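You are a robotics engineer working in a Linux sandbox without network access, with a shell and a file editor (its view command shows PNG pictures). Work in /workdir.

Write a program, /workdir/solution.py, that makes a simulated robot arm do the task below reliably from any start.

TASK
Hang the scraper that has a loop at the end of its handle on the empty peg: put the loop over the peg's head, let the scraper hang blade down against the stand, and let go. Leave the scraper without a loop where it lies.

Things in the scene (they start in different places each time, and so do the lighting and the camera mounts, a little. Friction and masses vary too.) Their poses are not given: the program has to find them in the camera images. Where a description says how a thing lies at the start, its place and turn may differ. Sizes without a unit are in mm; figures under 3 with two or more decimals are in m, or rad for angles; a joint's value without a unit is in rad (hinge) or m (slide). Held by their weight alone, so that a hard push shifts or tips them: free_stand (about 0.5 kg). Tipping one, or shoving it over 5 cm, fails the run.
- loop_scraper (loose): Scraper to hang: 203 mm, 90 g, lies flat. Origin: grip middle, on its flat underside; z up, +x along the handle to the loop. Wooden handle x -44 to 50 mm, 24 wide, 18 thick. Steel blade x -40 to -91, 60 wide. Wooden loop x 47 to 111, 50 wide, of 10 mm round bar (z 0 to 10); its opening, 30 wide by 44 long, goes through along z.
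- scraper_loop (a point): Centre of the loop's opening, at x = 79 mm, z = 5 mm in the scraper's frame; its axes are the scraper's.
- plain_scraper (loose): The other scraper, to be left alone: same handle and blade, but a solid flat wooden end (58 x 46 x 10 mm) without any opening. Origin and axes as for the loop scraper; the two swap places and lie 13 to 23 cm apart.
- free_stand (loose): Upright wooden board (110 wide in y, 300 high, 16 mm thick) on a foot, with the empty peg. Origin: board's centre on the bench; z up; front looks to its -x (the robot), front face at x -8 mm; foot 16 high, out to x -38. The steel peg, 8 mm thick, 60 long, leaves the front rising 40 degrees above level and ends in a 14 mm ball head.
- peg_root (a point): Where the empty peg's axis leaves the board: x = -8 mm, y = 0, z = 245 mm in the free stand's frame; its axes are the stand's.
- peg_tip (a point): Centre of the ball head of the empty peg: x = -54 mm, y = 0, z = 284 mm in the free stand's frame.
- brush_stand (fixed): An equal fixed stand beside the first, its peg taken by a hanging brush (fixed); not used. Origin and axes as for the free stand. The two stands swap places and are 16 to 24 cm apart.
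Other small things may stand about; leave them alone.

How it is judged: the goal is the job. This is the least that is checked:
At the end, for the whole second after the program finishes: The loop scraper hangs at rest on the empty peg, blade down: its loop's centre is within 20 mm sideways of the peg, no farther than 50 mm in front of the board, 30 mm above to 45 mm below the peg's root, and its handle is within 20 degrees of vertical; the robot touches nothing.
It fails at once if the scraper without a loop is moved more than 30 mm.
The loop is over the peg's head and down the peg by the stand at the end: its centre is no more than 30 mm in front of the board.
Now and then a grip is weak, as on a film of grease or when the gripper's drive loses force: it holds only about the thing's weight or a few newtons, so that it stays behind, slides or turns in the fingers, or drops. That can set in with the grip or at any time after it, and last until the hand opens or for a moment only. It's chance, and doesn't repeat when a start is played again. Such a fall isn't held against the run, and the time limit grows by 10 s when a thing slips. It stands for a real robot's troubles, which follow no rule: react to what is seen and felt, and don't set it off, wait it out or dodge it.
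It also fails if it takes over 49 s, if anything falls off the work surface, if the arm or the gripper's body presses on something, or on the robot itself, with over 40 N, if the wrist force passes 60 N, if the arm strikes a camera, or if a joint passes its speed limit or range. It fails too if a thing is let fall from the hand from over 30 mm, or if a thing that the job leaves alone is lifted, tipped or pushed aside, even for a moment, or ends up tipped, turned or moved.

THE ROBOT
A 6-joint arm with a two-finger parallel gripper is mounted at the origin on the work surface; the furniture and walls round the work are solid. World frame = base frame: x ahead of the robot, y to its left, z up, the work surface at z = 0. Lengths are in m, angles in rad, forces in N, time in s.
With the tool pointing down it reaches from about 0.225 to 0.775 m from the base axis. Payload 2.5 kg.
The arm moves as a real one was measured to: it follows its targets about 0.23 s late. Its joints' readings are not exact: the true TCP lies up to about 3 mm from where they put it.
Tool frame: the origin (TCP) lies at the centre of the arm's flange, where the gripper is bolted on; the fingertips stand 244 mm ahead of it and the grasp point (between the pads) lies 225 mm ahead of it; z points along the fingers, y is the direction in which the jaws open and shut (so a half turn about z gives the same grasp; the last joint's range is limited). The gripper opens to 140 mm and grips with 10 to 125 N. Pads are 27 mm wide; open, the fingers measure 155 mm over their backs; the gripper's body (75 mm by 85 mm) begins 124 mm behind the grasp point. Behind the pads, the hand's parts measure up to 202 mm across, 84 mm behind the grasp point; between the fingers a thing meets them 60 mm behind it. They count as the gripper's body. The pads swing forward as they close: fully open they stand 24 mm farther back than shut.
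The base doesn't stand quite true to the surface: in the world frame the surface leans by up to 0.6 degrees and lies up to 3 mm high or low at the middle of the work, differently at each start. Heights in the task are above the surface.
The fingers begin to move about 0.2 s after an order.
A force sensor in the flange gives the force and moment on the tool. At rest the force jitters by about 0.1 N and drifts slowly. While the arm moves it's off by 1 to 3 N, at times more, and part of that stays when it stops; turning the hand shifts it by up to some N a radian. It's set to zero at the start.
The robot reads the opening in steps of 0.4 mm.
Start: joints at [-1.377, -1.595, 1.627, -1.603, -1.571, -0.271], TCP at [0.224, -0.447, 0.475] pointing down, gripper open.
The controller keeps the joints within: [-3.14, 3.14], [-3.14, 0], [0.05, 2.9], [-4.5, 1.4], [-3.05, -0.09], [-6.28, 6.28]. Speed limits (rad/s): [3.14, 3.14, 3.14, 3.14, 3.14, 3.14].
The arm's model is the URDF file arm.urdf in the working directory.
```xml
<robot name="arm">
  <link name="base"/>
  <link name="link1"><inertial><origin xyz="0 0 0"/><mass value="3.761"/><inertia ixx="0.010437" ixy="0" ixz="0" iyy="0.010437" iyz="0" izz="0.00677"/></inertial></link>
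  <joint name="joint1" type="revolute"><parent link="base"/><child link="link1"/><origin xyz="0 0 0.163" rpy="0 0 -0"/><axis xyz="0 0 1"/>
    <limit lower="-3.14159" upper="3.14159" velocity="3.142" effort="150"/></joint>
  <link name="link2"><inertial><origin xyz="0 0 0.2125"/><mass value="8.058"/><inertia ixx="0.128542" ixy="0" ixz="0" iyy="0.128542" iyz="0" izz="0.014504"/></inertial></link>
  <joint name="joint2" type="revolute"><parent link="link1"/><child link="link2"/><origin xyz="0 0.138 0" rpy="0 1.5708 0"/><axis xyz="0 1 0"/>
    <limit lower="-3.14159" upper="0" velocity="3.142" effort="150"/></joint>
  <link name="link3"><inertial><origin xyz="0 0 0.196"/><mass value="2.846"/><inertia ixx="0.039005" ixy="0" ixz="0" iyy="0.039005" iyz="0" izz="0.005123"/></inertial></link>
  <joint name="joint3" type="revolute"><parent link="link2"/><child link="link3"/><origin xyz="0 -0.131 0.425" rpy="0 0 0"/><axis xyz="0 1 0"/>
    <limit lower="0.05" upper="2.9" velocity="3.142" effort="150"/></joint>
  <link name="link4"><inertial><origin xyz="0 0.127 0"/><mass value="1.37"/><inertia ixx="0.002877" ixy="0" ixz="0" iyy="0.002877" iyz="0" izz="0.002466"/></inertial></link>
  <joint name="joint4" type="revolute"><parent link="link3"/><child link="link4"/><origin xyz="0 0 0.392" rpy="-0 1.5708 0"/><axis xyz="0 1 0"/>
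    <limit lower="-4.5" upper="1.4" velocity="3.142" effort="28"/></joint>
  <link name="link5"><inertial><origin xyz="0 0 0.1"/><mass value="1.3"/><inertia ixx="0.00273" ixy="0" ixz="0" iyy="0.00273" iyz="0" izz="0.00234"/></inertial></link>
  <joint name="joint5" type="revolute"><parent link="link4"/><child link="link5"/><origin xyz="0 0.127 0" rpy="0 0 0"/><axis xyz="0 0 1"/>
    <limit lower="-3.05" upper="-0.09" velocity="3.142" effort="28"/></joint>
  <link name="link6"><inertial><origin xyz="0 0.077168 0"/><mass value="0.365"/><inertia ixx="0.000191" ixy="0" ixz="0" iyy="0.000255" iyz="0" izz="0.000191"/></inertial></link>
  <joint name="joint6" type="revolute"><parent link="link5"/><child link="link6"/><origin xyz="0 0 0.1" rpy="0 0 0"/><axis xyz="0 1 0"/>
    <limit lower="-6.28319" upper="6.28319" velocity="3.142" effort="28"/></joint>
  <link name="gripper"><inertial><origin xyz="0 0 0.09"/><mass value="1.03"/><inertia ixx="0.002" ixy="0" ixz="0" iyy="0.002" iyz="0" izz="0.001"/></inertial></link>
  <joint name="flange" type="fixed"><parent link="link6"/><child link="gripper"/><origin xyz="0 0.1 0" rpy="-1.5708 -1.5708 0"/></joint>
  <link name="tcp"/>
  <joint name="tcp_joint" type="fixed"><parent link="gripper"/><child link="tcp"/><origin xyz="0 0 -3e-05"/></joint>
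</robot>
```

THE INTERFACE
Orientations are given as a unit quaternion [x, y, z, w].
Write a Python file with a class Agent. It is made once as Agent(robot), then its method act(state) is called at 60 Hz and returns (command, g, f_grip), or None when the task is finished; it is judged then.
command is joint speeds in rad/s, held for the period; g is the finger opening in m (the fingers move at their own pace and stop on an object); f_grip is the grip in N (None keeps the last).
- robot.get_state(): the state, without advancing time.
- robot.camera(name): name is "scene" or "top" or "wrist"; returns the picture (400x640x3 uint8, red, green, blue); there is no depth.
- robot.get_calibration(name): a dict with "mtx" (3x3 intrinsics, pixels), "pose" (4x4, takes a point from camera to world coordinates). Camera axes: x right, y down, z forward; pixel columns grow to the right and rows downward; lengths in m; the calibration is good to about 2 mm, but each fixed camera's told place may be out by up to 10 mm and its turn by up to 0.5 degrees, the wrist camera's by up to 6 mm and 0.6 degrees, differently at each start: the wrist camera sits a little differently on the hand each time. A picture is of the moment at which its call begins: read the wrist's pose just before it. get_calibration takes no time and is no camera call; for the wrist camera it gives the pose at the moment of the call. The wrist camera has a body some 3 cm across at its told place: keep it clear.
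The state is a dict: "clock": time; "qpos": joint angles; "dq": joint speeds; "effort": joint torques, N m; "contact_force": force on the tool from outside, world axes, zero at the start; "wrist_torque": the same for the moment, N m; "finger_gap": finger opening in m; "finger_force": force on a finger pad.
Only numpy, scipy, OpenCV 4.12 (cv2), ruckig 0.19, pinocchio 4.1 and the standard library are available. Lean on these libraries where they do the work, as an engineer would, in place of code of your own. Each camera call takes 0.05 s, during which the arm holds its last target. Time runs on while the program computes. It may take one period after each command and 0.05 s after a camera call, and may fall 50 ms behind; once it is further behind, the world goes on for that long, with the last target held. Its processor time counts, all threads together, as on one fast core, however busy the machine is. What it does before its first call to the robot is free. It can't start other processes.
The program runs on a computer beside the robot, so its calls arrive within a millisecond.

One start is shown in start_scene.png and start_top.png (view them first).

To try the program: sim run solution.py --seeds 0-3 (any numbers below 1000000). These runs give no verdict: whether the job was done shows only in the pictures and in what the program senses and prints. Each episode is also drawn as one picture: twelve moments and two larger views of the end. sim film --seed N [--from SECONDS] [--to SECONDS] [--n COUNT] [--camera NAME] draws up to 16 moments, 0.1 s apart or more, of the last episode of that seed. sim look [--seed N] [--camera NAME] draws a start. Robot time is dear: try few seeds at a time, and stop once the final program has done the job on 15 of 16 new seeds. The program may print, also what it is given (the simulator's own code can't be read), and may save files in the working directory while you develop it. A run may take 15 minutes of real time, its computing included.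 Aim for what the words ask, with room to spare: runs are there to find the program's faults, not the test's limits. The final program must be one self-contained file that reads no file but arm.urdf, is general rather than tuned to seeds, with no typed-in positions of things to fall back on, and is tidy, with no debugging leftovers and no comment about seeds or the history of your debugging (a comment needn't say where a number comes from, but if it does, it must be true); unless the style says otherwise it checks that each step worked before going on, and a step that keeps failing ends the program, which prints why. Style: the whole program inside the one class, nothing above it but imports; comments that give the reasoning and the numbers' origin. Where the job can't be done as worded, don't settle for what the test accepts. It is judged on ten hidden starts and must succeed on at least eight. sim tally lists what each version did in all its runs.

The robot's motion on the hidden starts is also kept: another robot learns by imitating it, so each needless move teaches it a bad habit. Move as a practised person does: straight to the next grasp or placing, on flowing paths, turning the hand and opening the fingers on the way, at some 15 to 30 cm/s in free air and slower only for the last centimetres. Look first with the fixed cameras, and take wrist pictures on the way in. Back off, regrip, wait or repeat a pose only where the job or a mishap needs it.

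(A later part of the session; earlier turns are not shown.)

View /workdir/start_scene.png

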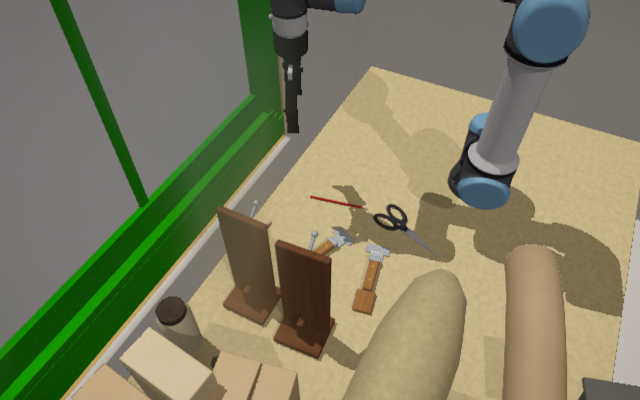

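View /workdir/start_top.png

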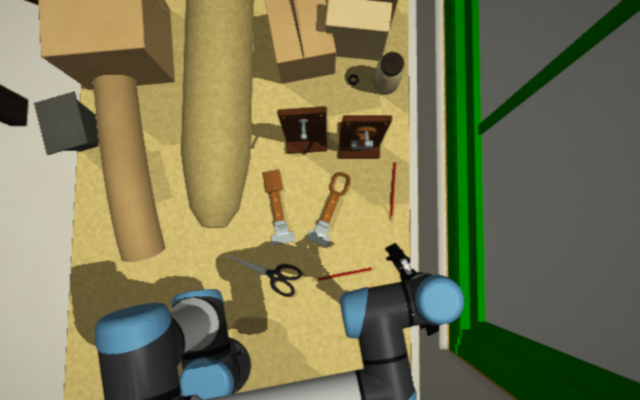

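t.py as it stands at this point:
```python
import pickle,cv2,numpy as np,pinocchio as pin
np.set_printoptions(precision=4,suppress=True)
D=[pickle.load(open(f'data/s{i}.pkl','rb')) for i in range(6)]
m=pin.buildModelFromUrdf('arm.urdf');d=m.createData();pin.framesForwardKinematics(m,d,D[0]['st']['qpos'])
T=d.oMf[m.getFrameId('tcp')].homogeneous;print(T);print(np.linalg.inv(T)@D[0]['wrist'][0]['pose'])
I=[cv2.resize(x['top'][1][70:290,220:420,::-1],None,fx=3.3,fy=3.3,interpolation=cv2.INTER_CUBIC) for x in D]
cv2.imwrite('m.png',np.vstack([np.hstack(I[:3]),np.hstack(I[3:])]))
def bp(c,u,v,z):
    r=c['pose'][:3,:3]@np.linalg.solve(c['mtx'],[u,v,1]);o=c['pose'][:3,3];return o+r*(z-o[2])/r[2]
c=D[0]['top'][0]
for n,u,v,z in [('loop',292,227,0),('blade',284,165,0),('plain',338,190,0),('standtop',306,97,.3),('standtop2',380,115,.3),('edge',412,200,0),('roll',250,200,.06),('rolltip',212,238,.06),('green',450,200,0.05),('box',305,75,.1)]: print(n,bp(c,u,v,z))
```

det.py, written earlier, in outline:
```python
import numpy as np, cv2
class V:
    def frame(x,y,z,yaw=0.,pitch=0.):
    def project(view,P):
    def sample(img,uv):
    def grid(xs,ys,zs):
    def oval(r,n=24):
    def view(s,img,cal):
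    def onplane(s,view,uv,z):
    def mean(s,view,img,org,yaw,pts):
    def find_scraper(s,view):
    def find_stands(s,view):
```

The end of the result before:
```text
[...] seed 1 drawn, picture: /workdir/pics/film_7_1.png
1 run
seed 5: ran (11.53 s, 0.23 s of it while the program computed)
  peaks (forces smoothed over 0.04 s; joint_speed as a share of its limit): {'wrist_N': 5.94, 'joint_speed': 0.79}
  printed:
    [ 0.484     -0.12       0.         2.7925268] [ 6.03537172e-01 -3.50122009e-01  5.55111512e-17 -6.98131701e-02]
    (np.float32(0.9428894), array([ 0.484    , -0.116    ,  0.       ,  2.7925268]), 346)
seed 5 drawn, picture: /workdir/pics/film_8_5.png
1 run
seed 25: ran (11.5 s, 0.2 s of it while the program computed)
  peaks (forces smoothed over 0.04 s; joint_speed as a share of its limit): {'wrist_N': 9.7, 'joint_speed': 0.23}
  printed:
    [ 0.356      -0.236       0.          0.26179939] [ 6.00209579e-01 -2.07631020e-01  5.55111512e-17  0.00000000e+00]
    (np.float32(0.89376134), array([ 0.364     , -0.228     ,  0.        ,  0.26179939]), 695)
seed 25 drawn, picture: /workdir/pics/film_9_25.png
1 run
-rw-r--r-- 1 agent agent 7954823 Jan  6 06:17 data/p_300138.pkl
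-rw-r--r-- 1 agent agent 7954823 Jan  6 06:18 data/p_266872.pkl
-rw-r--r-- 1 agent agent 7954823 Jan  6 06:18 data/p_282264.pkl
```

```bash
cd /workdir; mv data/p_300138.pkl data/p1.pkl; mv data/p_266872.pkl data/p5.pkl; mv data/p_282264.pkl data/p25.pkl; cat > t.py <<'E'
import pickle,cv2,numpy as np
np.set_printoptions(precision=3,suppress=True,linewidth=200)
C=[]
for s in (1,5,25):
    P,L=pickle.load(open(f'data/p{s}.pkl','rb'))
    C.append(np.vstack([p[3][:,:,::-1] for p in P if p[0] in('way','pre','shut','far','near')]))
    if s==5:
        for st,q in L[::12]: print('%.2f'%st['clock'],q-st['qpos'],st['dq'][5].round(3),st['contact_force'],st['finger_gap'],round(st['finger_force'],1))
cv2.imwrite('m.png',np.hstack(C))
E
python3 t.py
```

View /workdir/m.png

View /workdir/pics/film_8_5.png

```text
0.00 [0. 0. 0. 0. 0. 0.] -0.0 [0. 0. 0.] 0.140049 0.0
0.53 [ 0.014 -0.005  0.011 -0.    -0.001  0.064] 0.135 [-0.475  0.198 -0.469] 0.140049 0.0
0.73 [ 0.039 -0.012  0.03   0.     0.001  0.184] 0.621 [-0.883 -1.232  0.254] 0.092568 0.0
0.93 [ 0.058 -0.018  0.048 -0.003  0.014  0.29 ] 1.122 [-0.373 -0.17   0.952] 0.05586 0.0
1.13 [ 0.068 -0.026  0.067 -0.018  0.036  0.365] 1.504 [ 0.575 -0.43   1.483] 0.05586 0.0
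1.33 [ 0.073 -0.039  0.093 -0.051  0.058  0.413] 1.752 [ 1.491 -0.195 -0.548] 0.05586 0.0
1.53 [ 0.083 -0.053  0.117 -0.101  0.064  0.444] 1.908 [ 3.282 -2.388  0.093] 0.05586 0.0
1.73 [ 0.103 -0.054  0.129 -0.152  0.045  0.465] 2.019 [ 2.698 -3.6    1.032] 0.05586 0.0
1.93 [ 0.13  -0.033  0.115 -0.185  0.003  0.465] 2.061 [ 2.883 -2.389  0.151] 0.05586 0.0
2.18 [ 0.131  0.006  0.068 -0.16  -0.042  0.377] 1.654 [ 2.481 -4.1    0.906] 0.05586 0.0
2.38 [ 0.118  0.027  0.036 -0.123 -0.059  0.302] 1.493 [ 2.115 -4.419  1.255] 0.05586 0.0
2.58 [ 0.06   0.019  0.012 -0.056 -0.035  0.146] 0.915 [ 3.073 -3.429  1.449] 0.05586 0.0
2.78 [ 0.014  0.004  0.002 -0.013 -0.008  0.034] 0.268 [ 2.412 -3.554  1.022] 0.05586 0.0
2.98 [ 0.003  0.001  0.    -0.003 -0.002  0.007] 0.054 [ 2.608 -4.185  0.93 ] 0.05586 0.0
3.23 [ 0.001  0.006  0.003 -0.009 -0.     0.002] 0.008 [ 2.024 -4.156  0.861] 0.05586 0.0
3.43 [ 0.005  0.039  0.015 -0.054 -0.001  0.005] 0.015 [ 1.134 -4.156  1.013] 0.05586 0.0
3.63 [ 0.008  0.067  0.021 -0.088 -0.002  0.007] 0.03 [ 1.018 -3.396  0.474] 0.05586 0.0
3.83 [ 0.007  0.07   0.017 -0.087 -0.002  0.007] 0.033 [ 2.424 -4.655 -0.167] 0.05586 0.0
4.03 [ 0.004  0.04   0.008 -0.048 -0.001  0.004] 0.024 [ 3.064 -4.378  1.226] 0.05586 0.0
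4.23 [ 0.001  0.009  0.002 -0.012 -0.     0.001] 0.007 [ 1.937 -3.9    0.85 ] 0.05586 0.0
4.43 [ 0.     0.002  0.    -0.002 -0.     0.   ] 0.002 [ 2.381 -3.782  1.384] 0.05586 0.0
4.68 [ 0.  0.  0. -0.  0.  0.] -0.0 [ 2.072 -3.69   1.337] 0.05586 0.0
4.88 [ 0.     0.     0.     0.001 -0.    -0.   ] 0.0 [ 2.007 -3.443  5.184] 0.020349 59.4
5.08 [ 0.     0.     0.     0.001 -0.    -0.   ] -0.001 [ 2.019 -3.411  5.273] 0.020349 59.4
5.28 [-0.     0.     0.     0.001 -0.    -0.   ] 0.001 [ 2.027 -3.411  5.413] 0.020349 59.4
5.53 [-0.002 -0.011  0.     0.012  0.001 -0.002] -0.002 [ 3.108 -3.936  3.611] 0.020349 59.3
5.73 [-0.015 -0.071 -0.002  0.073  0.004 -0.014] -0.042 [ 2.908 -3.247 -0.549] 0.020349 59.0
5.93 [-0.028 -0.12  -0.013  0.134  0.008 -0.027] -0.1 [ 1.803 -3.607 -0.436] 0.020349 59.0
6.13 [-0.038 -0.133 -0.03   0.166  0.011 -0.036] -0.148 [ 2.39  -3.63  -0.854] 0.020349 59.0
6.38 [-0.038 -0.086 -0.042  0.138  0.014 -0.054] -0.149 [ 1.849 -2.869 -0.998] 0.020349 59.0
6.58 [-0.059 -0.027 -0.082  0.161  0.03  -0.176] -0.574 [ 2.238 -3.819 -0.602] 0.020349 59.0
6.78 [-0.04   0.063 -0.113  0.142  0.01  -0.279] -1.088 [ 1.025 -3.694 -0.933] 0.020349 58.9
6.98 [ 0.001  0.111 -0.14   0.129 -0.043 -0.34 ] -1.418 [ 2.403 -3.148 -1.225] 0.020349 58.9
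7.18 [ 0.038  0.104 -0.129  0.084 -0.1   -0.372] -1.594 [ 1.642 -1.873 -0.272] 0.020349 58.9
7.38 [ 0.05   0.049 -0.058 -0.012 -0.127 -0.408] -1.733 [ 4.916 -2.697 -0.793] 0.020349 58.9
7.58 [ 0.019 -0.03   0.048 -0.142 -0.092 -0.471] -1.963 [ 3.607 -1.297 -1.589] 0.020349 58.9
7.78 [-0.06  -0.089  0.124 -0.234  0.029 -0.542] -2.284 [ 2.431  1.287 -1.162] 0.020349 58.9
7.98 [-0.167 -0.096  0.125 -0.197  0.202 -0.565] -2.482 [ 0.202  2.544 -2.554] 0.020349 58.9
8.18 [-0.22  -0.046  0.062 -0.049  0.301 -0.522] -2.391 [-1.568  1.413 -3.283] 0.020349 59.0
8.38 [-0.174  0.019 -0.01   0.082  0.255 -0.427] -2.054 [-4.059  0.383 -5.366] 0.020349 59.0
8.63 [-0.077  0.039 -0.036  0.098  0.12  -0.237] -1.214 [-4.351  0.033 -4.148] 0.020349 59.0
8.83 [-0.023  0.015 -0.015  0.037  0.037 -0.078] -0.572 [-4.275 -2.062 -3.728] 0.020349 59.0
9.03 [-0.005  0.003 -0.003  0.008  0.008 -0.016] -0.134 [-5.124 -1.951 -4.558] 0.020349 59.0
9.28 [ 0.005  0.005  0.001 -0.01  -0.     0.004] -0.013 [-4.754 -1.714 -3.936] 0.020349 59.0
9.48 [ 0.026  0.026  0.009 -0.055 -0.007  0.032] 0.1 [-5.857 -2.308 -3.812] 0.020349 59.0
9.68 [ 0.03   0.032  0.009 -0.064 -0.009  0.036] 0.17 [-4.922 -2.554 -3.161] 0.020349 59.0
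9.88 [ 0.011  0.012  0.003 -0.024 -0.003  0.013] 0.095 [-5.384 -1.931 -4.258] 0.020349 59.0
10.08 [ 0.002  0.002  0.001 -0.005 -0.001  0.003] 0.023 [-4.903 -2.525 -4.283] 0.020349 59.0
```

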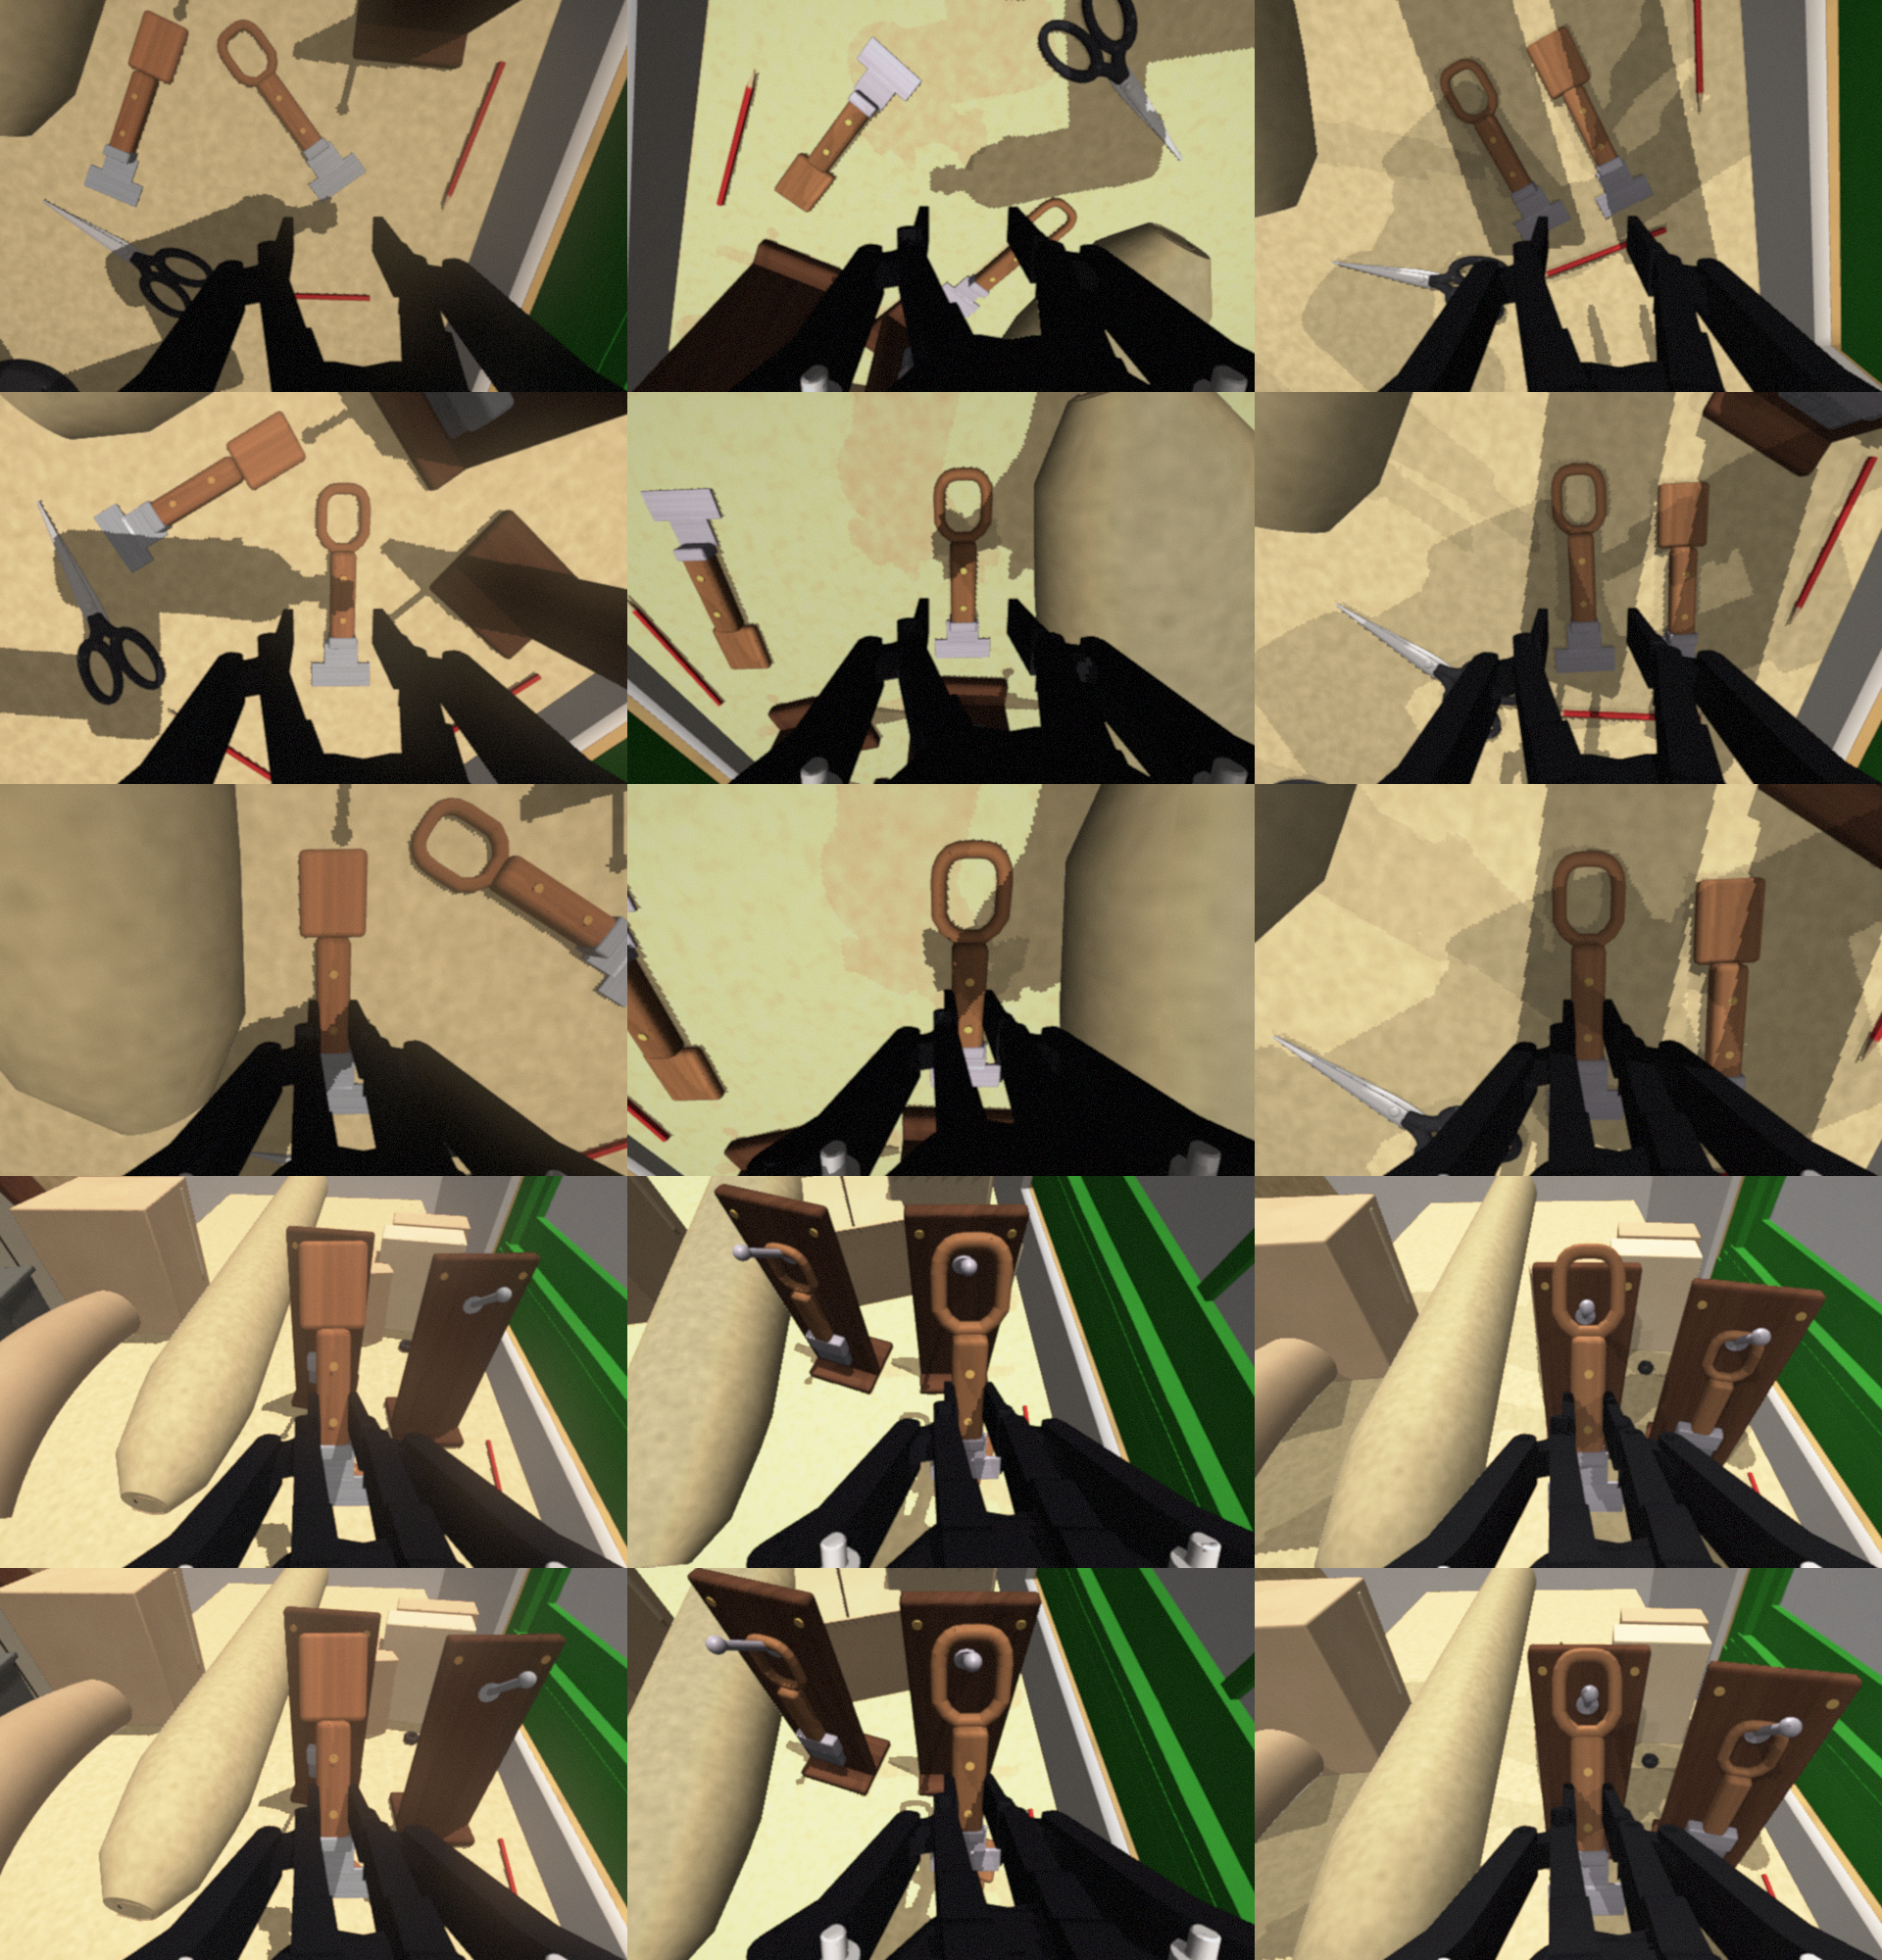

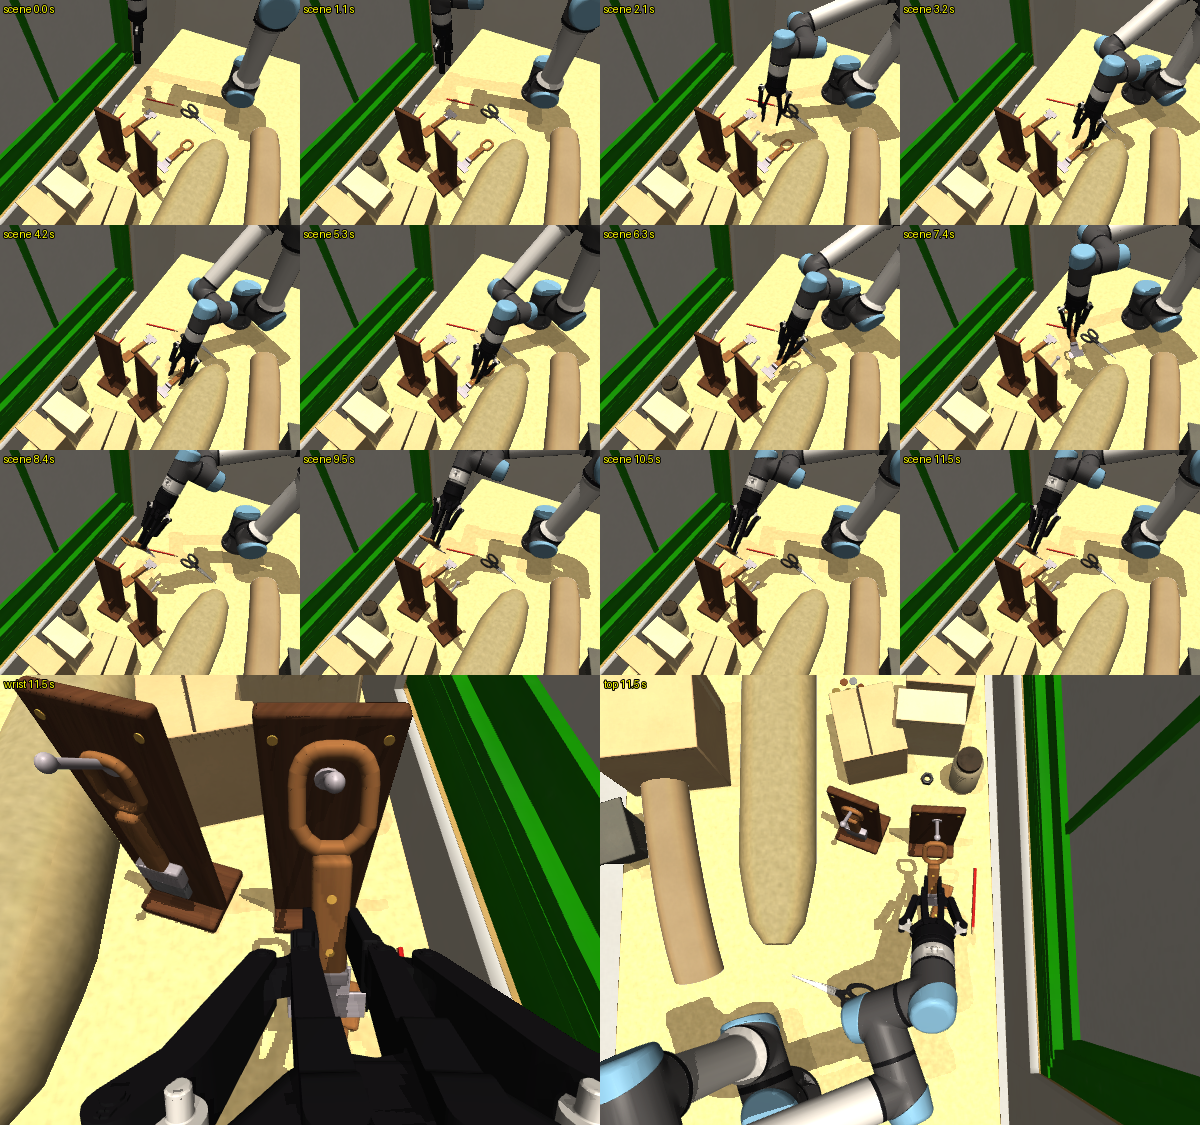

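```bash
cd /workdir; cat > t.py <<'E'
import pickle,cv2,numpy as np
from det import V
s=V();np.set_printoptions(precision=3,suppress=True)
G={k:{p[0]:p for p in pickle.load(open(f'data/p{k}.pkl','rb'))[0]} for k in (1,5,25)}
z=lambda k,t,x,y,w,h,f:cv2.resize((255*(G[k][t][3][y:y+h,x:x+w,::-1]/255.)**.7).astype(np.uint8),None,fx=f,fy=f,interpolation=cv2.INTER_CUBIC)
a=np.hstack([z(25,'down',270,50,150,320,3),z(1,'pre',270,50,150,320,3),z(5,'near',275,10,150,320,3),z(25,'near',270,50,150,320,3)])
b=np.hstack([z(25,'start',190,210,75,75,6),z(25,'start',440,210,75,75,6),z(1,'start',190,210,75,75,6),z(1,'start',440,210,75,75,6)])
cv2.imwrite('m.png',np.vstack([a,b]))
# tangent rays of the roll
for k,t,uvs in [(5,'shut',[(443,150),(441,210),(443,240)]),(5,'pre',[(416,110),(416,200)]),(1,'shut',[(243,10),(248,150),(250,230)]),(5,'top',[(240,150),(243,200)])]:
    for uv in uvs: print(k,t,[s.onplane(G[k][t][2],np.array([uv]),h)[0] for h in (.03,.06,.09)])
for k in G: print([ (t,p[4]['finger_gap'],p[4]['contact_force'][2].round(1)) for t,p in G[k].items()])
E
python3 t.py
```

View /workdir/m.png

```text
5 shut [array([ 0.441, -0.046,  0.03 ]), array([ 0.426, -0.053,  0.06 ]), array([ 0.411, -0.061,  0.09 ])]
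5 shut [array([ 0.479, -0.054,  0.03 ]), array([ 0.458, -0.06 ,  0.06 ]), array([ 0.436, -0.066,  0.09 ])]
5 shut [array([ 0.503, -0.056,  0.03 ]), array([ 0.477, -0.062,  0.06 ]), array([ 0.452, -0.067,  0.09 ])]
5 pre [array([ 0.416, -0.038,  0.03 ]), array([ 0.406, -0.044,  0.06 ]), array([ 0.396, -0.049,  0.09 ])]
5 pre [array([ 0.492, -0.054,  0.03 ]), array([ 0.473, -0.057,  0.06 ]), array([ 0.453, -0.061,  0.09 ])]
1 shut [array([ 0.539, -0.061,  0.03 ]), array([ 0.528, -0.065,  0.06 ]), array([ 0.518, -0.07 ,  0.09 ])]
1 shut [array([ 0.462, -0.046,  0.03 ]), array([ 0.463, -0.053,  0.06 ]), array([ 0.464, -0.06 ,  0.09 ])]
1 shut [array([ 0.412, -0.036,  0.03 ]), array([ 0.42 , -0.045,  0.06 ]), array([ 0.428, -0.053,  0.09 ])]
5 top [array([ 0.594, -0.057,  0.03 ]), array([ 0.587, -0.061,  0.06 ]), array([ 0.581, -0.066,  0.09 ])]
5 top [array([ 0.459, -0.064,  0.03 ]), array([ 0.456, -0.068,  0.06 ]), array([ 0.452, -0.073,  0.09 ])]
[('top', 0.140049, np.float64(0.0)), ('start', 0.140049, np.float64(0.2)), ('way', 0.05586, np.float64(0.6)), ('pre', 0.05586, np.float64(0.3)), ('down', 0.05586, np.float64(-0.2)), ('shut', 0.020349, np.float64(7.7)), ('lift', 0.020349, np.float64(-0.6)), ('car', 0.020349, np.float64(2.1)), ('far', 0.020349, np.float64(1.4)), ('near', 0.020349, np.float64(1.6))]
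[('top', 0.140049, np.float64(0.0)), ('start', 0.140049, np.float64(0.1)), ('way', 0.05586, np.float64(0.2)), ('pre', 0.05586, np.float64(0.2)), ('down', 0.05586, np.float64(1.4)), ('shut', 0.020349, np.float64(5.5)), ('lift', 0.020349, np.float64(-1.0)), ('car', 0.020349, np.float64(-5.4)), ('far', 0.020349, np.float64(-4.2)), ('near', 0.020349, np.float64(-4.3))]
[('top', 0.140049, np.float64(0.0)), ('start', 0.140049, np.float64(-0.0)), ('way', 0.05586, np.float64(1.2)), ('pre', 0.05586, np.float64(0.4)), ('down', 0.05586, np.float64(0.9)), ('shut', 0.020349, np.float64(8.2)), ('lift', 0.020349, np.float64(-1.3)), ('car', 0.020349, np.float64(-1.0)), ('far', 0.020349, np.float64(-0.6)), ('near', 0.019551, np.float64(-0.2))]
```

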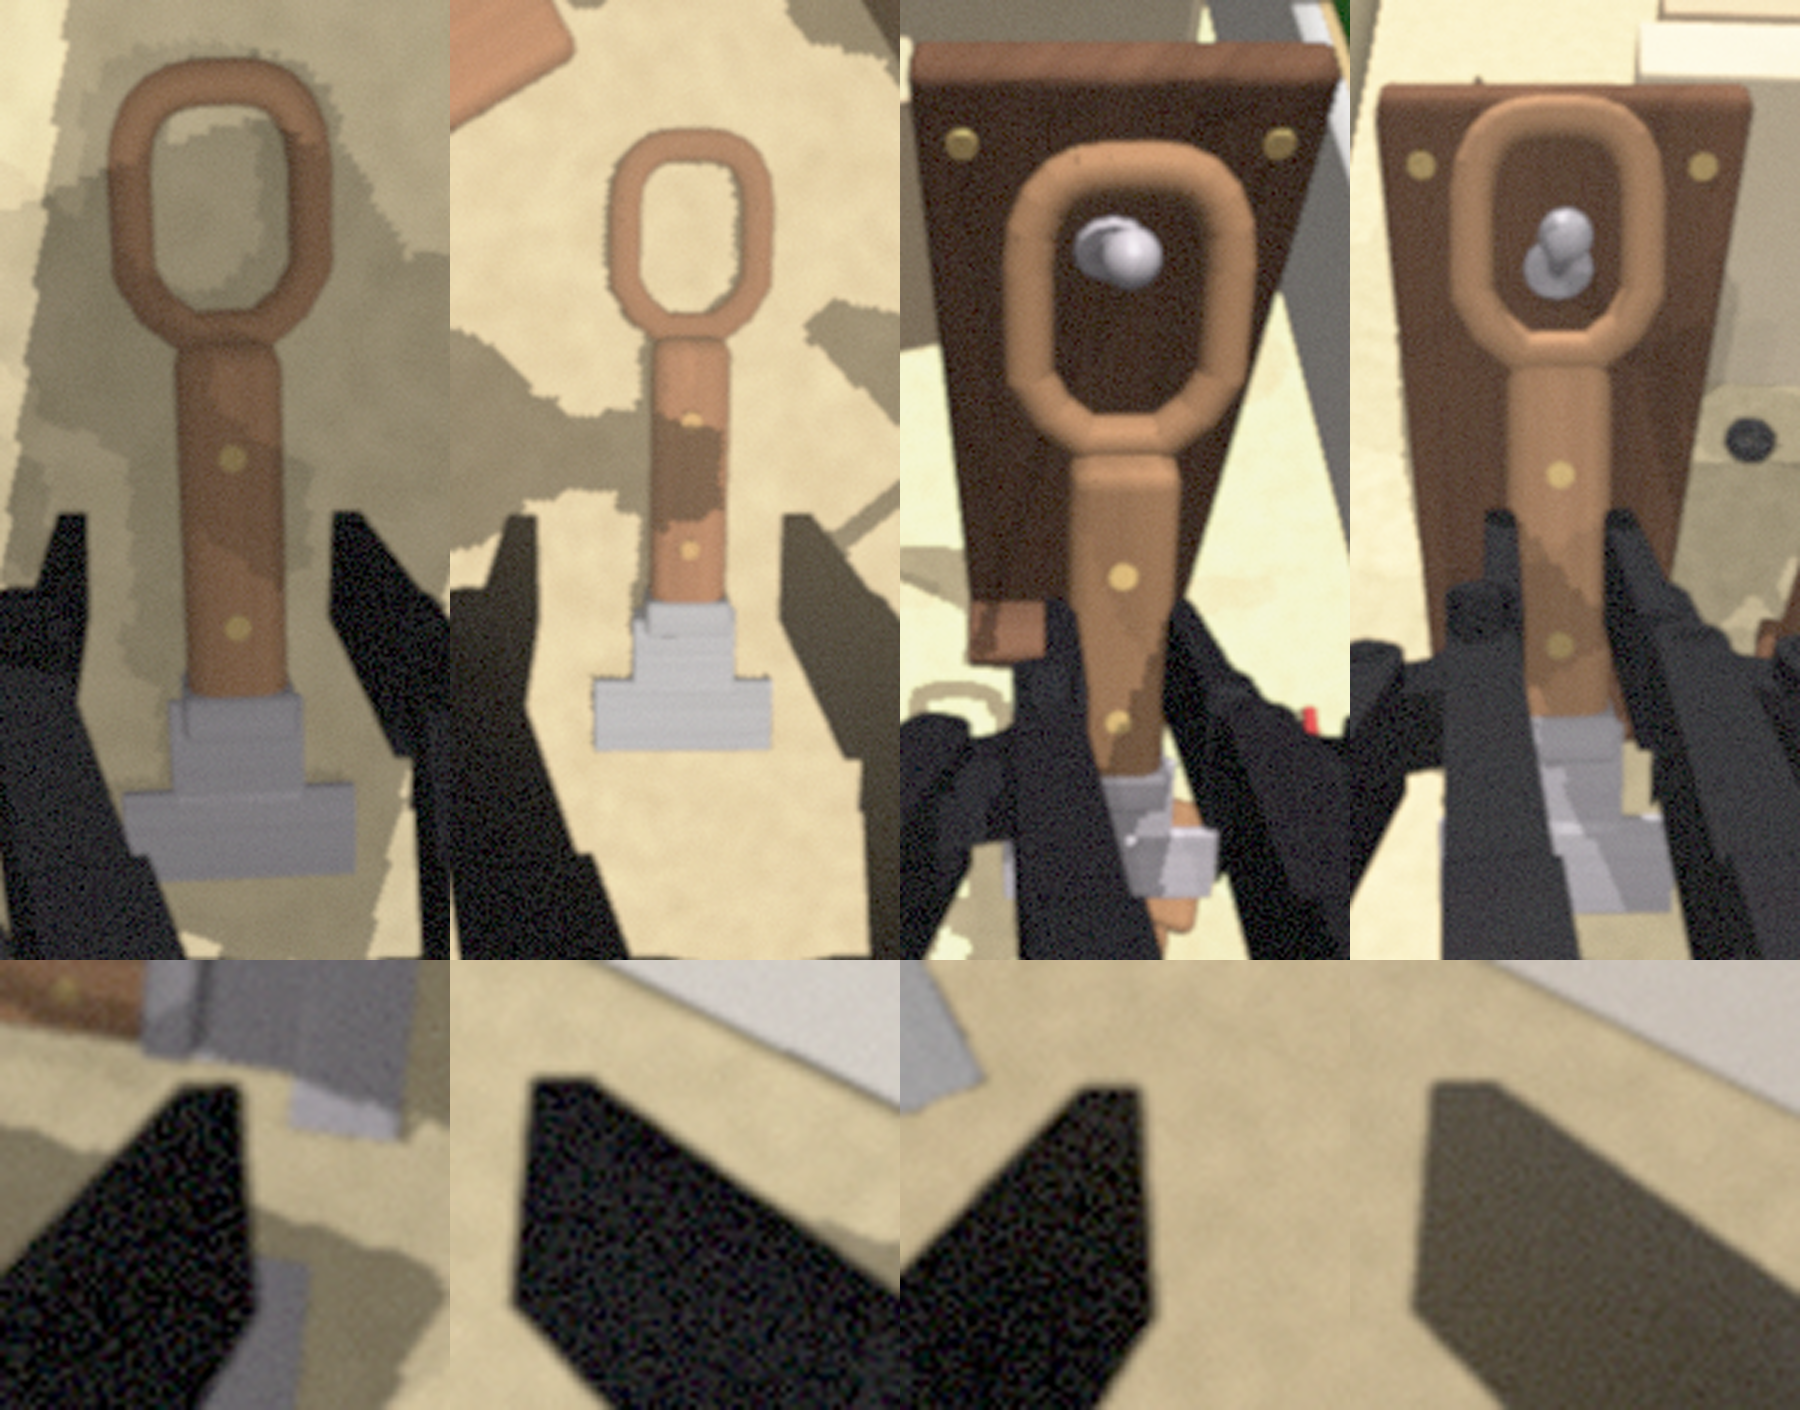

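```bash
cd /workdir; cat > t.py <<'E'
import pickle,cv2,numpy as np
from det import V
s=V()
G={k:{p[0]:p for p in pickle.load(open(f'data/p{k}.pkl','rb'))[0]} for k in (1,5,25)}
p=G[25]['down'];O=[]
for z in (5,18):
    P=s.grid(np.arange(-100,120,1/8),np.arange(-40,40,1/8),[z]);T=s.frame(.364,-.228,0,.2618+.02)
    im=s.sample(p[3],s.project(p[2],P@T[:3,:3].T+T[:3,3]).reshape(1760,640,2)).transpose(1,0,2)[:,:,::-1]
    im=np.ascontiguousarray(np.clip(im*1.8,0,255).astype(np.uint8))
    for x in range(0,1760,80): cv2.line(im,(x,0),(x,640),(255,0,0),1);cv2.putText(im,str(x//8-100),(x,15),0,.5,(0,0,255))
    for y in range(0,640,80): cv2.line(im,(0,y),(1760,y),(255,0,0),1)
    O.append(im)
cv2.imwrite('m.png',np.vstack(O))
E
python3 t.py
```

View /workdir/m.png

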